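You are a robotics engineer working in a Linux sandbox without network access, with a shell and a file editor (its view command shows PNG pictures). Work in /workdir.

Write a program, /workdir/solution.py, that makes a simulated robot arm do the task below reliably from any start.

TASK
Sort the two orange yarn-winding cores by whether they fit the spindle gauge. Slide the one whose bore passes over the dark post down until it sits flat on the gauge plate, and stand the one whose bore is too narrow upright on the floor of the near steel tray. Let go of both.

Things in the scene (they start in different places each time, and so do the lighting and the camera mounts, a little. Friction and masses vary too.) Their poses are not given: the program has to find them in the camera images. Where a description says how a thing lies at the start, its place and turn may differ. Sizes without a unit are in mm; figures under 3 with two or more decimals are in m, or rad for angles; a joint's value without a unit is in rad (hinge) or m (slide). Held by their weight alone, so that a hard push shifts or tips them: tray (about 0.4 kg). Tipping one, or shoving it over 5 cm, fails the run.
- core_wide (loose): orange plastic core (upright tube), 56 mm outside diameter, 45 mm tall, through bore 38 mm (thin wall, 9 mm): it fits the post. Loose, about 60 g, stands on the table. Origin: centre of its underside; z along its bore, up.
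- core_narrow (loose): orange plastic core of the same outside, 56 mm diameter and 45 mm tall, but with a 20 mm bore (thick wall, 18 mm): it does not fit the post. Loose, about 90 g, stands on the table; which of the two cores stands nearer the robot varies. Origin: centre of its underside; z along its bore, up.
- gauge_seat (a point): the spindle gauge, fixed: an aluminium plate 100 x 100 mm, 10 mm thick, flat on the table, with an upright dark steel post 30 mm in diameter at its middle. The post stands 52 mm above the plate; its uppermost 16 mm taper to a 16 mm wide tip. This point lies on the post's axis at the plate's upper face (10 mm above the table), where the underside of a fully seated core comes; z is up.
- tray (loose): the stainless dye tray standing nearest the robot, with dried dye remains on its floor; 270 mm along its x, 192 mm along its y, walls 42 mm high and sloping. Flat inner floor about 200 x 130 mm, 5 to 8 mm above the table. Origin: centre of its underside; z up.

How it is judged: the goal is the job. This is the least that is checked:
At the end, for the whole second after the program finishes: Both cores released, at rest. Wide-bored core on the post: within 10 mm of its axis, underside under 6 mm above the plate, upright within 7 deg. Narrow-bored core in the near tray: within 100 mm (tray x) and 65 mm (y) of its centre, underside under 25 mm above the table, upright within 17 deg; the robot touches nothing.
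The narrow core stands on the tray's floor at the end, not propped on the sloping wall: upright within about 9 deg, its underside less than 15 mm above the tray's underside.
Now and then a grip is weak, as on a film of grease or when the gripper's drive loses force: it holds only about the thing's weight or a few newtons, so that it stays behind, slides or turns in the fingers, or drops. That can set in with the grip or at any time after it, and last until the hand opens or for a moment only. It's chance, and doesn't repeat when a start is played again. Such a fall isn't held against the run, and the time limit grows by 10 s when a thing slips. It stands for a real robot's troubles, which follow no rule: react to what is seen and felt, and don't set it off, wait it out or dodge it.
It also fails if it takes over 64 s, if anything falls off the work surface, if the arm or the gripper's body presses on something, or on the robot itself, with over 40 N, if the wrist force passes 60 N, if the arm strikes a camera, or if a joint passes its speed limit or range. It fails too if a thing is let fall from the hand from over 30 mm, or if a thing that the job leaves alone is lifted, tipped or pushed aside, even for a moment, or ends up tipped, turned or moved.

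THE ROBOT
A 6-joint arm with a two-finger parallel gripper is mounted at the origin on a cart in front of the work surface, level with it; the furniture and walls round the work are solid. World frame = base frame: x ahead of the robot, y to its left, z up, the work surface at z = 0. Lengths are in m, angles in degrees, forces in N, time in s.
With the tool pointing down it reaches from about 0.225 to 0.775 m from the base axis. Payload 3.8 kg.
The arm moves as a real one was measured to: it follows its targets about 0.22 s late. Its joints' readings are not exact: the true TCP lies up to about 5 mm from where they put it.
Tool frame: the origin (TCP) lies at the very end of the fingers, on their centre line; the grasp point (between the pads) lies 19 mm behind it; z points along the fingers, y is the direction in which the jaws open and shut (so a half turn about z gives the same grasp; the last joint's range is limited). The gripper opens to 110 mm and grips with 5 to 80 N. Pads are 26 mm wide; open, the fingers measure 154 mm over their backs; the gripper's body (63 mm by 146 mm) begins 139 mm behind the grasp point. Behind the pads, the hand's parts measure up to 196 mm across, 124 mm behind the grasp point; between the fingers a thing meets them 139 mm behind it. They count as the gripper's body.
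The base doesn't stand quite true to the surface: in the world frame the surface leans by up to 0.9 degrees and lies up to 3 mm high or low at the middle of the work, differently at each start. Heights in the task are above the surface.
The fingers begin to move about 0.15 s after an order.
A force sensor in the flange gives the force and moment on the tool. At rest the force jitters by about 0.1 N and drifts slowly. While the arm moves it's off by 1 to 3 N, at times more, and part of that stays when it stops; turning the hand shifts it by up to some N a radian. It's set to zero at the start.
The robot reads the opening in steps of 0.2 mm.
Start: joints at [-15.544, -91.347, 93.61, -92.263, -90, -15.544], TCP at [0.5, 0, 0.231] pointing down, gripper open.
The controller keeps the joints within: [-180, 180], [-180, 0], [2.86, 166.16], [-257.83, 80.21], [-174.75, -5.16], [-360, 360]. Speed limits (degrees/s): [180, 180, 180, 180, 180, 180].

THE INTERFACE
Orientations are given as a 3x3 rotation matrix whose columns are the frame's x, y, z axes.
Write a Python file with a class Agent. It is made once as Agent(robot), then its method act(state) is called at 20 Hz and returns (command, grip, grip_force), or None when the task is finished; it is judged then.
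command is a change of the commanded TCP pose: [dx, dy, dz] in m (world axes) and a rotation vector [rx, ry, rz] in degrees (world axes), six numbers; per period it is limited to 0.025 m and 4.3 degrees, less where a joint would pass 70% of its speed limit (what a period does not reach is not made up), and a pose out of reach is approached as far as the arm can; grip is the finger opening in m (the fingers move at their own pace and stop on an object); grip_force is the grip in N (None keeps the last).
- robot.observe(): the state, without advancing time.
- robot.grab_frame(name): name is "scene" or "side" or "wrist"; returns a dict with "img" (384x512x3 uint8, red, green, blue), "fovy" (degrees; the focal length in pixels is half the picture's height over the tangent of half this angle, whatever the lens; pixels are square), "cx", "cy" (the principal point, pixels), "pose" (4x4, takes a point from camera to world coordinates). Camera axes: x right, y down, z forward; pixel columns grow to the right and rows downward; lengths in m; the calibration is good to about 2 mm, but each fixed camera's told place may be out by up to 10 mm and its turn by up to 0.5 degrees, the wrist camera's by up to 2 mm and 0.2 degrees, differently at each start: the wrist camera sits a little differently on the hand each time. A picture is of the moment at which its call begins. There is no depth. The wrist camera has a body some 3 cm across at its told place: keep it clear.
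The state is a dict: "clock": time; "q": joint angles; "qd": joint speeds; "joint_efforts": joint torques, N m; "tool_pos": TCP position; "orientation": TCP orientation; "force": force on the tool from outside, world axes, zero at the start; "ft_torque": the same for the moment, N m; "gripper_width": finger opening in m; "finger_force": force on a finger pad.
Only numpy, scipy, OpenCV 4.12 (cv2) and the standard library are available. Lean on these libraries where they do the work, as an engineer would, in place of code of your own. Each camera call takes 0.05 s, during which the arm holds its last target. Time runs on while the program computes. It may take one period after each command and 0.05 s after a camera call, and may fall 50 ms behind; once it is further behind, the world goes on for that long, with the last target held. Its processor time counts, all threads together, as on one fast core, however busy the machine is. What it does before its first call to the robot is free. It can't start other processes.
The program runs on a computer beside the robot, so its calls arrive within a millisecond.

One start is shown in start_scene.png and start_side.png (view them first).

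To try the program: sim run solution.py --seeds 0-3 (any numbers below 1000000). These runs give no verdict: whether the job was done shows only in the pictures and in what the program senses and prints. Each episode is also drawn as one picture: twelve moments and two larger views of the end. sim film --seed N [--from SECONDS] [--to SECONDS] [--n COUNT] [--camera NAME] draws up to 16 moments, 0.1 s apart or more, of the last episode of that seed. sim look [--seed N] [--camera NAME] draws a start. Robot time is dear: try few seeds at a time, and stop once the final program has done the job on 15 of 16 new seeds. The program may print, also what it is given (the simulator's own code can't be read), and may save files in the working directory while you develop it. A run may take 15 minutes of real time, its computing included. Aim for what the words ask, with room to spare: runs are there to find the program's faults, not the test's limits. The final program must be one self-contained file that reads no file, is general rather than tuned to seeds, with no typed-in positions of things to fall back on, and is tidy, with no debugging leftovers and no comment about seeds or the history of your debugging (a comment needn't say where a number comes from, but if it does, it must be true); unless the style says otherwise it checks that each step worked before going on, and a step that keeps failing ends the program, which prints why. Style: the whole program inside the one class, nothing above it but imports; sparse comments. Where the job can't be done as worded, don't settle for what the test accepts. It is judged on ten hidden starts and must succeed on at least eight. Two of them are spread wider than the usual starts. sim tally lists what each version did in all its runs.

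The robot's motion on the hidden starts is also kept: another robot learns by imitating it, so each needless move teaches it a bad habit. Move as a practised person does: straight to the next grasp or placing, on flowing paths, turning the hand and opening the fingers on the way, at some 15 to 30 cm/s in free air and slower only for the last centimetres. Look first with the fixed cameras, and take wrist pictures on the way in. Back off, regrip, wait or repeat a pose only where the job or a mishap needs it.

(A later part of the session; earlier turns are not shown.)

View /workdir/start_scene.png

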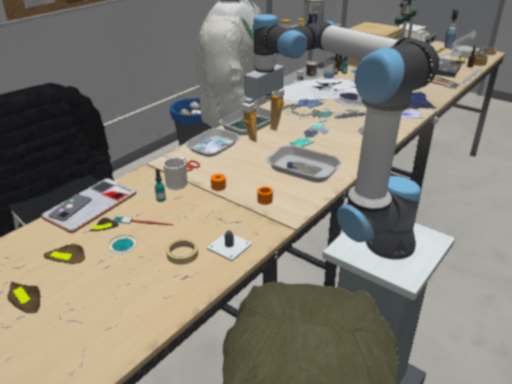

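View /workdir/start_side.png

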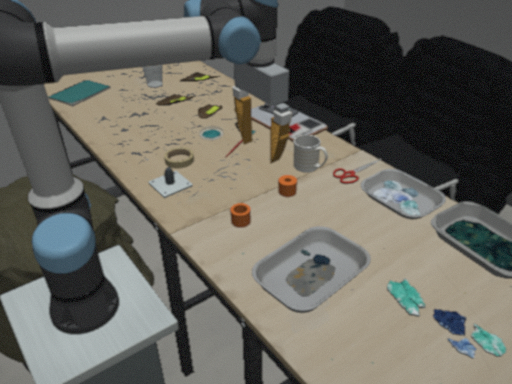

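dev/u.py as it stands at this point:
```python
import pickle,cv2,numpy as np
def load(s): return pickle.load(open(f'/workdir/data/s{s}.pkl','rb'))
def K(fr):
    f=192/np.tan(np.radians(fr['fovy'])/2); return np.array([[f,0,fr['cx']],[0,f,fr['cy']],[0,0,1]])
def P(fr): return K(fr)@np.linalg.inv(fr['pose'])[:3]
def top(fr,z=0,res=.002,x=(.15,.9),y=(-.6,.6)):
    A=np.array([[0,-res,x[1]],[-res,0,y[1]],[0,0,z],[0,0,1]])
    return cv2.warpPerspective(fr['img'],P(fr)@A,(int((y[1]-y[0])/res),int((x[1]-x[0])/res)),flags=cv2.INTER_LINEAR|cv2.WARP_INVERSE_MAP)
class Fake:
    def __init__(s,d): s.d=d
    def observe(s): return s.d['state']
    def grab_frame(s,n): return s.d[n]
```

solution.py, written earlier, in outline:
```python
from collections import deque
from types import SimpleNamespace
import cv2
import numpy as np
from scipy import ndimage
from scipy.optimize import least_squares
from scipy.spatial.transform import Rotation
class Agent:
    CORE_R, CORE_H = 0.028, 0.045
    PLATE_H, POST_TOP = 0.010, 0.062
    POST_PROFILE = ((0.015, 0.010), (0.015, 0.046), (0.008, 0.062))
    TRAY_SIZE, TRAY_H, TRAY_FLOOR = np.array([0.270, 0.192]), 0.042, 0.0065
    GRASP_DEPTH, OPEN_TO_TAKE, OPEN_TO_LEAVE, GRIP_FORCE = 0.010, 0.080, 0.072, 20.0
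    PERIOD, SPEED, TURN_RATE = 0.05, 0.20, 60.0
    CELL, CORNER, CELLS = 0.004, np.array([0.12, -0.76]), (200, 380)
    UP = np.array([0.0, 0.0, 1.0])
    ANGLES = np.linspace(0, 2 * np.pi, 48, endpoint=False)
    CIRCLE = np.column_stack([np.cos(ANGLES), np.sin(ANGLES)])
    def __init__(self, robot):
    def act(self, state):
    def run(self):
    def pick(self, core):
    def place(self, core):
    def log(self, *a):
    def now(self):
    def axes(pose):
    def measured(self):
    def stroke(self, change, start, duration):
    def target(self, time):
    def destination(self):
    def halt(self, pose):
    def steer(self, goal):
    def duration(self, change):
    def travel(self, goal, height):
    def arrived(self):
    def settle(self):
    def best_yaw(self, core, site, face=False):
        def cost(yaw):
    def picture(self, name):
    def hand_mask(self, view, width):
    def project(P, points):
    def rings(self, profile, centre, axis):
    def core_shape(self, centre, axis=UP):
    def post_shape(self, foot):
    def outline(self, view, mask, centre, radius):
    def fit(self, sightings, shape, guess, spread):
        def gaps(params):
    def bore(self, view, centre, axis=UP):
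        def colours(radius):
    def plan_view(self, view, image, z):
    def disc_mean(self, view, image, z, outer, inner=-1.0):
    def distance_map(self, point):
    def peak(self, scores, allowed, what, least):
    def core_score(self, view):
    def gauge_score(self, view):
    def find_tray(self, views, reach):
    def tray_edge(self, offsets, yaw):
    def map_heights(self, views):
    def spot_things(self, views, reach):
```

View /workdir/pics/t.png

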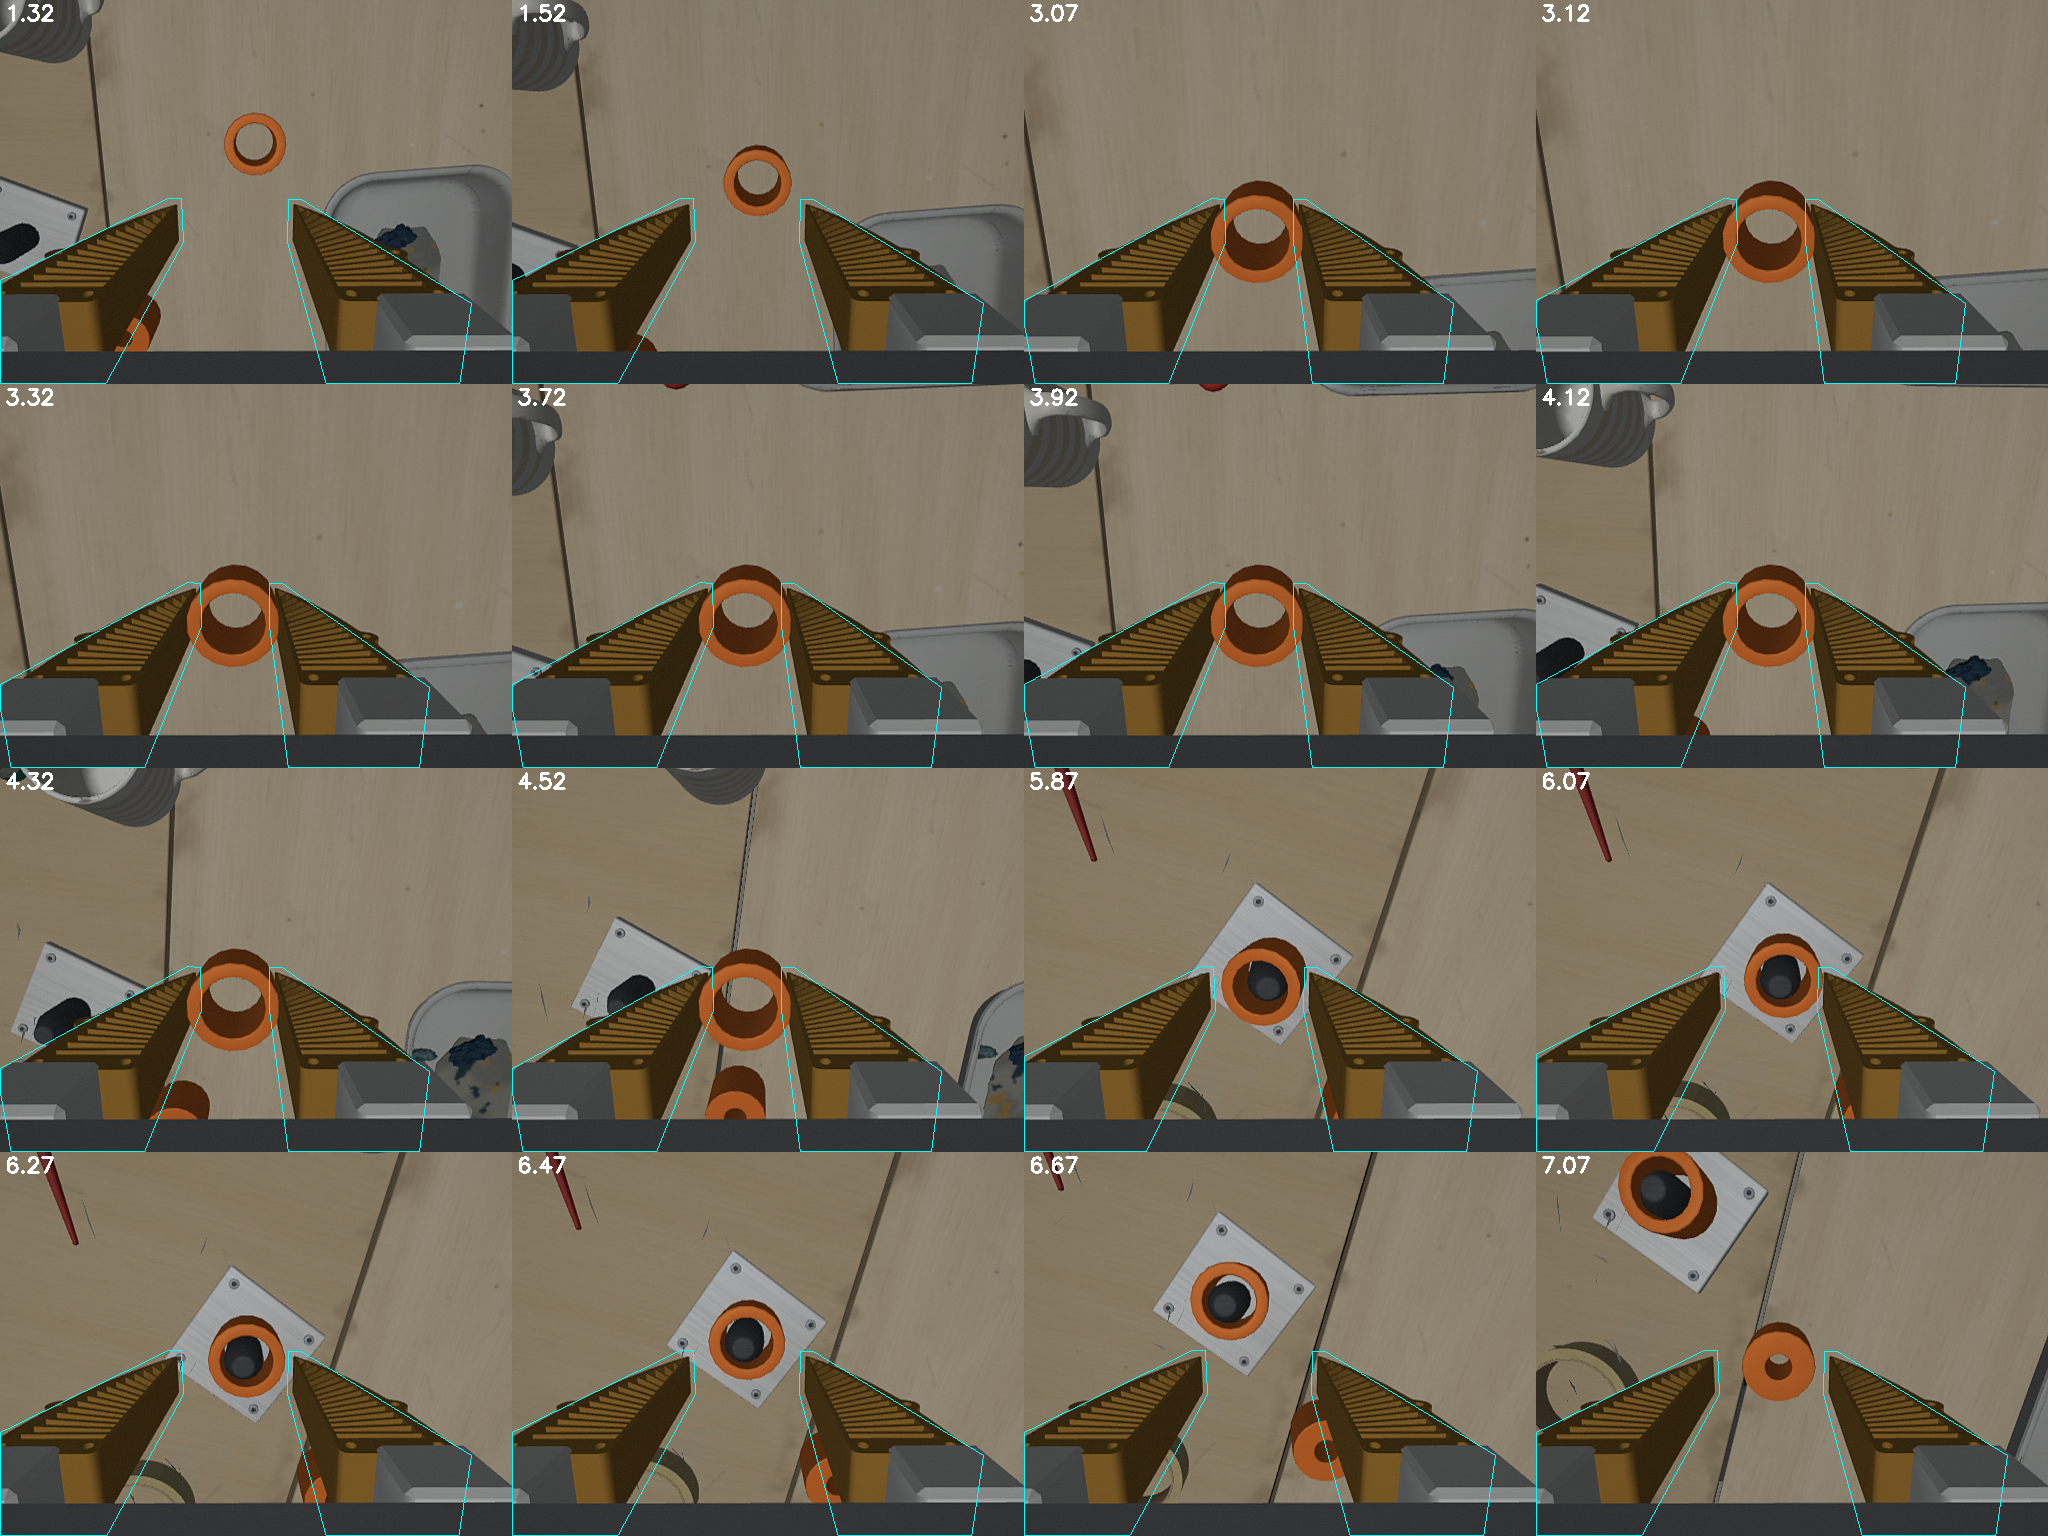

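```bash
cd /workdir; cat > dev/an.py <<'E'
import sys,pickle,cv2,numpy as np
sys.path[:0]=['dev','.']
from solution import Agent
from u import *
from scipy.optimize import least_squares
np.set_printoptions(precision=2,suppress=True,linewidth=200)
rows,frames=pickle.load(open('data/r0.pkl','rb'))
T=np.array([r[0]['clock'] for r in rows]); X=np.array([r[0]['tool_pos'] for r in rows])
V=np.gradient(X,T,axis=0)
obs=[]
v0=None
for n,st,f in frames:
    if n!='wrist': continue
    a=Agent(Fake({'state':st,n:f})); v=a.picture(n); t=st['clock']
    vel=np.array([np.interp(t,T,V[:,i]) for i in range(3)])
    out='%.2f'%t+' mount '+str((np.linalg.inv(v.hand)@f['pose'])[:3,3]*1e3)
    if t<5:
        o=a.outline(v,v.dark>.5,np.array([.555,.2,.035]),.05)
        if o is not None:
            p,e=a.fit([(v.P,o)],lambda xy:a.post_shape(np.r_[xy,0]),[.555,.2],0); out+=f' post {p*1e3} {e:.2f} {len(o)}'
    for c,ok in (([.657,-.043,.0225],t<2.3),([.46,.092,.0225],t<8),([.555,.2,.0325],6<t<9)):
        o=a.outline(v,v.orange,np.array(c),.05) if ok else None
        if o is not None:
            p,e=a.fit([(v.P,o)],lambda xy:a.core_shape(np.r_[xy,c[2]]),c[:2],0); out+=f' core {p*1e3} {e:.2f} {len(o)}'
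    print(out)
    # screws
    if t<9:
        g=cv2.GaussianBlur(v.img.mean(2),None,1.0)
        for k,(dx,dy) in enumerate([(.048,.02),(.022,-.048),(-.048,-.022),(-.022,.048)]):
            u=a.project(v.P,np.array([.557+dx,.201+dy,.01])); x,y=np.round(u).astype(int)
            if not(14<x<498 and 14<y<340) or v.hidden[y-12:y+13,x-12:x+13].any() or v.orange[y-12:y+13,x-12:x+13].any(): continue
            d=(cv2.GaussianBlur(g,None,3)-g)[y-9:y+10,x-9:x+10]; j,i=np.unravel_index(d.argmax(),d.shape)
            if 1<i<17 and 1<j<17 and d.max()>18:
                w=d[j-2:j+3,i-2:i+3].clip(0); yy,xx=np.mgrid[-2:3,-2:3]
                obs.append((k,t,f,vel,np.array([x-9+i+(w*xx).sum()/w.sum(),y-9+j+(w*yy).sum()/w.sum()])))
print(len(obs))
def res(p,use):
    r=[]
    for k,t,f,vel,u in obs:
        Xw=np.r_[p[2*k:2*k+2],p[8]]+vel*p[9]*use[0]
        c=(np.linalg.inv(f['pose'])@np.r_[Xw,1])[:3]; n=c[:2]/c[2]; n=n*(1+use[1]*p[10]*(n@n)+use[2]*p[11])
        r.append(K(f)[:2]@np.r_[n,1]-u)
    return np.ravel(r)
p0=np.r_[np.ravel(np.array([(.048,.02),(.022,-.048),(-.048,-.022),(-.022,.048)])+[.557,.201]),.01,0,0,0]
for use in ((0,0,0),(1,0,0),(0,1,0),(1,1,0)):
    s=least_squares(res,p0,args=(use,),loss='soft_l1',f_scale=.5); print(use,s.x*1e3,np.median(abs(s.fun)),s.cost,s.x[:8].reshape(4,2).mean(0)*1e3)
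for o,r in zip(obs,s.fun.reshape(-1,2)): print(o[0],round(o[1],2),o[4],r)
E
python3 dev/an.py
```

```text
0.10 mount [ -71.43  -12.   -221.59] post [558.98 201.56] 0.45 93 core [658.62 -42.84] 0.44 149 core [459.92  93.95] 0.50 99
0.32 mount [ -71.43  -12.   -221.59] post [558.98 201.6 ] 0.46 93 core [658.63 -42.84] 0.44 149 core [459.96  93.89] 0.49 99
0.52 mount [ -71.44  -12.   -221.6 ] post [558.94 201.62] 0.39 93 core [658.54 -42.74] 0.41 149 core [459.91  93.99] 0.50 99
0.72 mount [ -71.44  -12.   -221.59] post [558.75 201.57] 0.51 96 core [658.45 -42.83] 0.45 149 core [459.31  93.98] 0.41 72
0.92 mount [ -71.43  -12.   -221.59] post [558.11 201.73] 0.48 104 core [658.09 -43.07] 0.44 152
1.12 mount [ -71.44  -12.   -221.6 ] post [557.11 201.98] 0.52 119 core [657.52 -43.46] 0.38 160
1.32 mount [ -71.44  -12.   -221.59] post [555.9  202.62] 0.38 85 core [657.09 -43.72] 0.35 174
1.52 mount [ -71.44  -12.   -221.59] core [656.41 -43.91] 0.45 195
3.07 mount [ -71.44  -12.   -221.6 ]
3.12 mount [ -71.44  -12.   -221.59]
3.32 mount [ -71.44  -12.   -221.6 ]
3.52 mount [ -71.43  -12.   -221.59]
3.72 mount [ -71.44  -11.99 -221.59]
3.92 mount [ -71.44  -11.99 -221.59]
4.12 mount [ -71.44  -11.99 -221.59]
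4.32 mount [ -71.44  -12.   -221.59] post [555.91 201.09] 0.40 90 core [456.54  92.4 ] 15.56 103
4.52 mount [ -71.44  -12.   -221.6 ] core [458.4   90.92] 5.78 188
4.72 mount [ -71.44  -12.   -221.59] core [463.91  90.45] 5.03 111
5.87 mount [ -71.43  -11.99 -221.59]
6.07 mount [ -71.44  -11.99 -221.6 ] core [561.37 194.83] 0.41 189
6.27 mount [ -71.44  -12.   -221.59] core [561.45 194.77] 0.42 220
6.47 mount [ -71.44  -12.   -221.59] core [462.04  89.56] 0.91 77 core [561.56 195.16] 0.46 216
6.67 mount [ -71.44  -12.   -221.6 ] core [460.6   89.85] 0.39 106 core [561.91 196.14] 0.47 221
6.87 mount [ -71.43  -12.   -221.59] core [460.86  90.96] 0.52 150 core [562.53 197.51] 0.46 238
7.07 mount [ -71.44  -11.99 -221.59] core [461.21  91.61] 0.47 216 core [562.94 198.67] 0.56 215
8.57 mount [ -71.44  -12.   -221.59] core [562.97 199.56] 0.49 212
8.62 mount [ -71.44  -12.   -221.59] core [562.98 199.56] 0.49 212
8.82 mount [ -71.44  -11.99 -221.59] core [562.98 199.52] 0.51 211
9.02 mount [ -71.44  -12.   -221.59]
9.22 mount [ -71.44  -11.99 -221.59]
9.42 mount [ -71.44  -12.   -221.59]
9.62 mount [ -71.44  -12.   -221.59]
9.82 mount [ -71.44  -11.99 -221.59]
10.02 mount [ -71.44  -12.   -221.6 ]
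10.22 mount [ -71.44  -11.99 -221.59]
10.42 mount [ -71.44  -12.   -221.59]
43
(0, 0, 0) [611.07 219.03 581.39 147.08 509.63 176.01 538.05 248.14  20.16   0.     0.     0.  ] 0.3853359044447586 9.375351683716111 [560.04 197.56]
(1, 0, 0) [611.   219.03 581.55 146.89 509.6  175.81 538.07 247.97  20.46  -1.89   0.     0.  ] 0.3413013807928422 8.231908615691585 [560.06 197.43]
(0, 1, 0) [611.45 218.97 581.59 146.86 509.96 175.56 538.6  248.05  22.38  -7.12 -15.23   0.  ] 0.3645747117280038 8.440457051066067 [560.4  197.36]
(1, 1, 0) [611.39 218.97 581.69 146.66 509.95 175.39 538.52 248.    22.64  -2.04 -15.95   0.  ] 0.3314597315098524 7.128484432430914 [560.39 197.26]
0 0.1 [66.37 85.08] [ 0.63 -0.66]
1 0.1 [126.27 109.  ] [ 0.05 -0.36]
2 0.1 [109.01 165.6 ] [-0.27 -0.67]
3 0.1 [ 50.99 143.19] [ 0.19 -0.1 ]
0 0.32 [66.37 85.08] [ 0.63 -0.65]
1 0.32 [126.27 108.99] [ 0.05 -0.35]
2 0.32 [109.  165.6] [-0.27 -0.66]
3 0.32 [ 50.99 143.2 ] [ 0.19 -0.1 ]
0 0.52 [66.15 85.99] [ 0.45 -0.68]
1 0.52 [126.09 109.94] [-0.11 -0.4 ]
2 0.52 [108.94 166.12] [-0.55 -0.24]
3 0.52 [ 50.43 144.18] [ 0.34 -0.17]
0 0.72 [61.06 95.99] [ 0.29 -0.67]
1 0.72 [122.05 120.03] [-0.32 -0.21]
2 0.72 [104.29 176.89] [-0.26 -0.24]
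3 0.72 [ 45.32 154.84] [ 0.17 -0.27]
0 0.92 [ 47.09 118.1 ] [-0.01 -0.48]
1 0.92 [110.99 142.97] [-0.69 -0.03]
2 0.92 [ 93.04 201.61] [-0.7  -0.28]
3 0.92 [ 31.24 178.8 ] [-0.07 -0.2 ]
0 1.12 [ 24.04 149.95] [-0.09 -0.53]
1 1.12 [ 92.97 175.92] [-1.1   0.16]
1 1.32 [ 70.06 216.25] [-1.37  0.55]
0 4.32 [ 49.1  190.05] [ 0.02 -0.64]
3 4.32 [ 21.19 260.73] [ 0.47 -0.35]
0 4.52 [106.76 165.14] [-0.33 -0.19]
3 4.52 [ 71.19 235.93] [-0.02  0.39]
0 4.72 [166.03 146.17] [0.   0.23]
0 5.87 [233.93 133.12] [-0.5   1.08]
0 6.07 [234.06 133.05] [-0.33  0.96]
0 6.27 [233.29 131.81] [-0.06  0.55]
0 6.47 [223.15 116.03] [-0.37  0.32]
2 6.67 [219.28 209.87] [-0.21  0.69]
3 6.67 [143.16 155.96] [-0.73  0.64]
1 6.87 [240.26  83.13] [0.12 0.42]
2 6.87 [185.78 161.11] [-0.58 -0.03]
3 6.87 [105.89 103.95] [-0.74 -0.12]
1 7.07 [212.18  40.08] [0.27 0.03]
2 7.07 [156.06 123.8 ] [ 0.03 -0.49]
1 8.57 [192.57  15.04] [1.1  0.26]
2 8.57 [123.38 121.16] [0.4  0.52]
2 8.62 [123.37 121.16] [0.41 0.52]
2 8.82 [124.33 121.02] [0.34 0.17]
```

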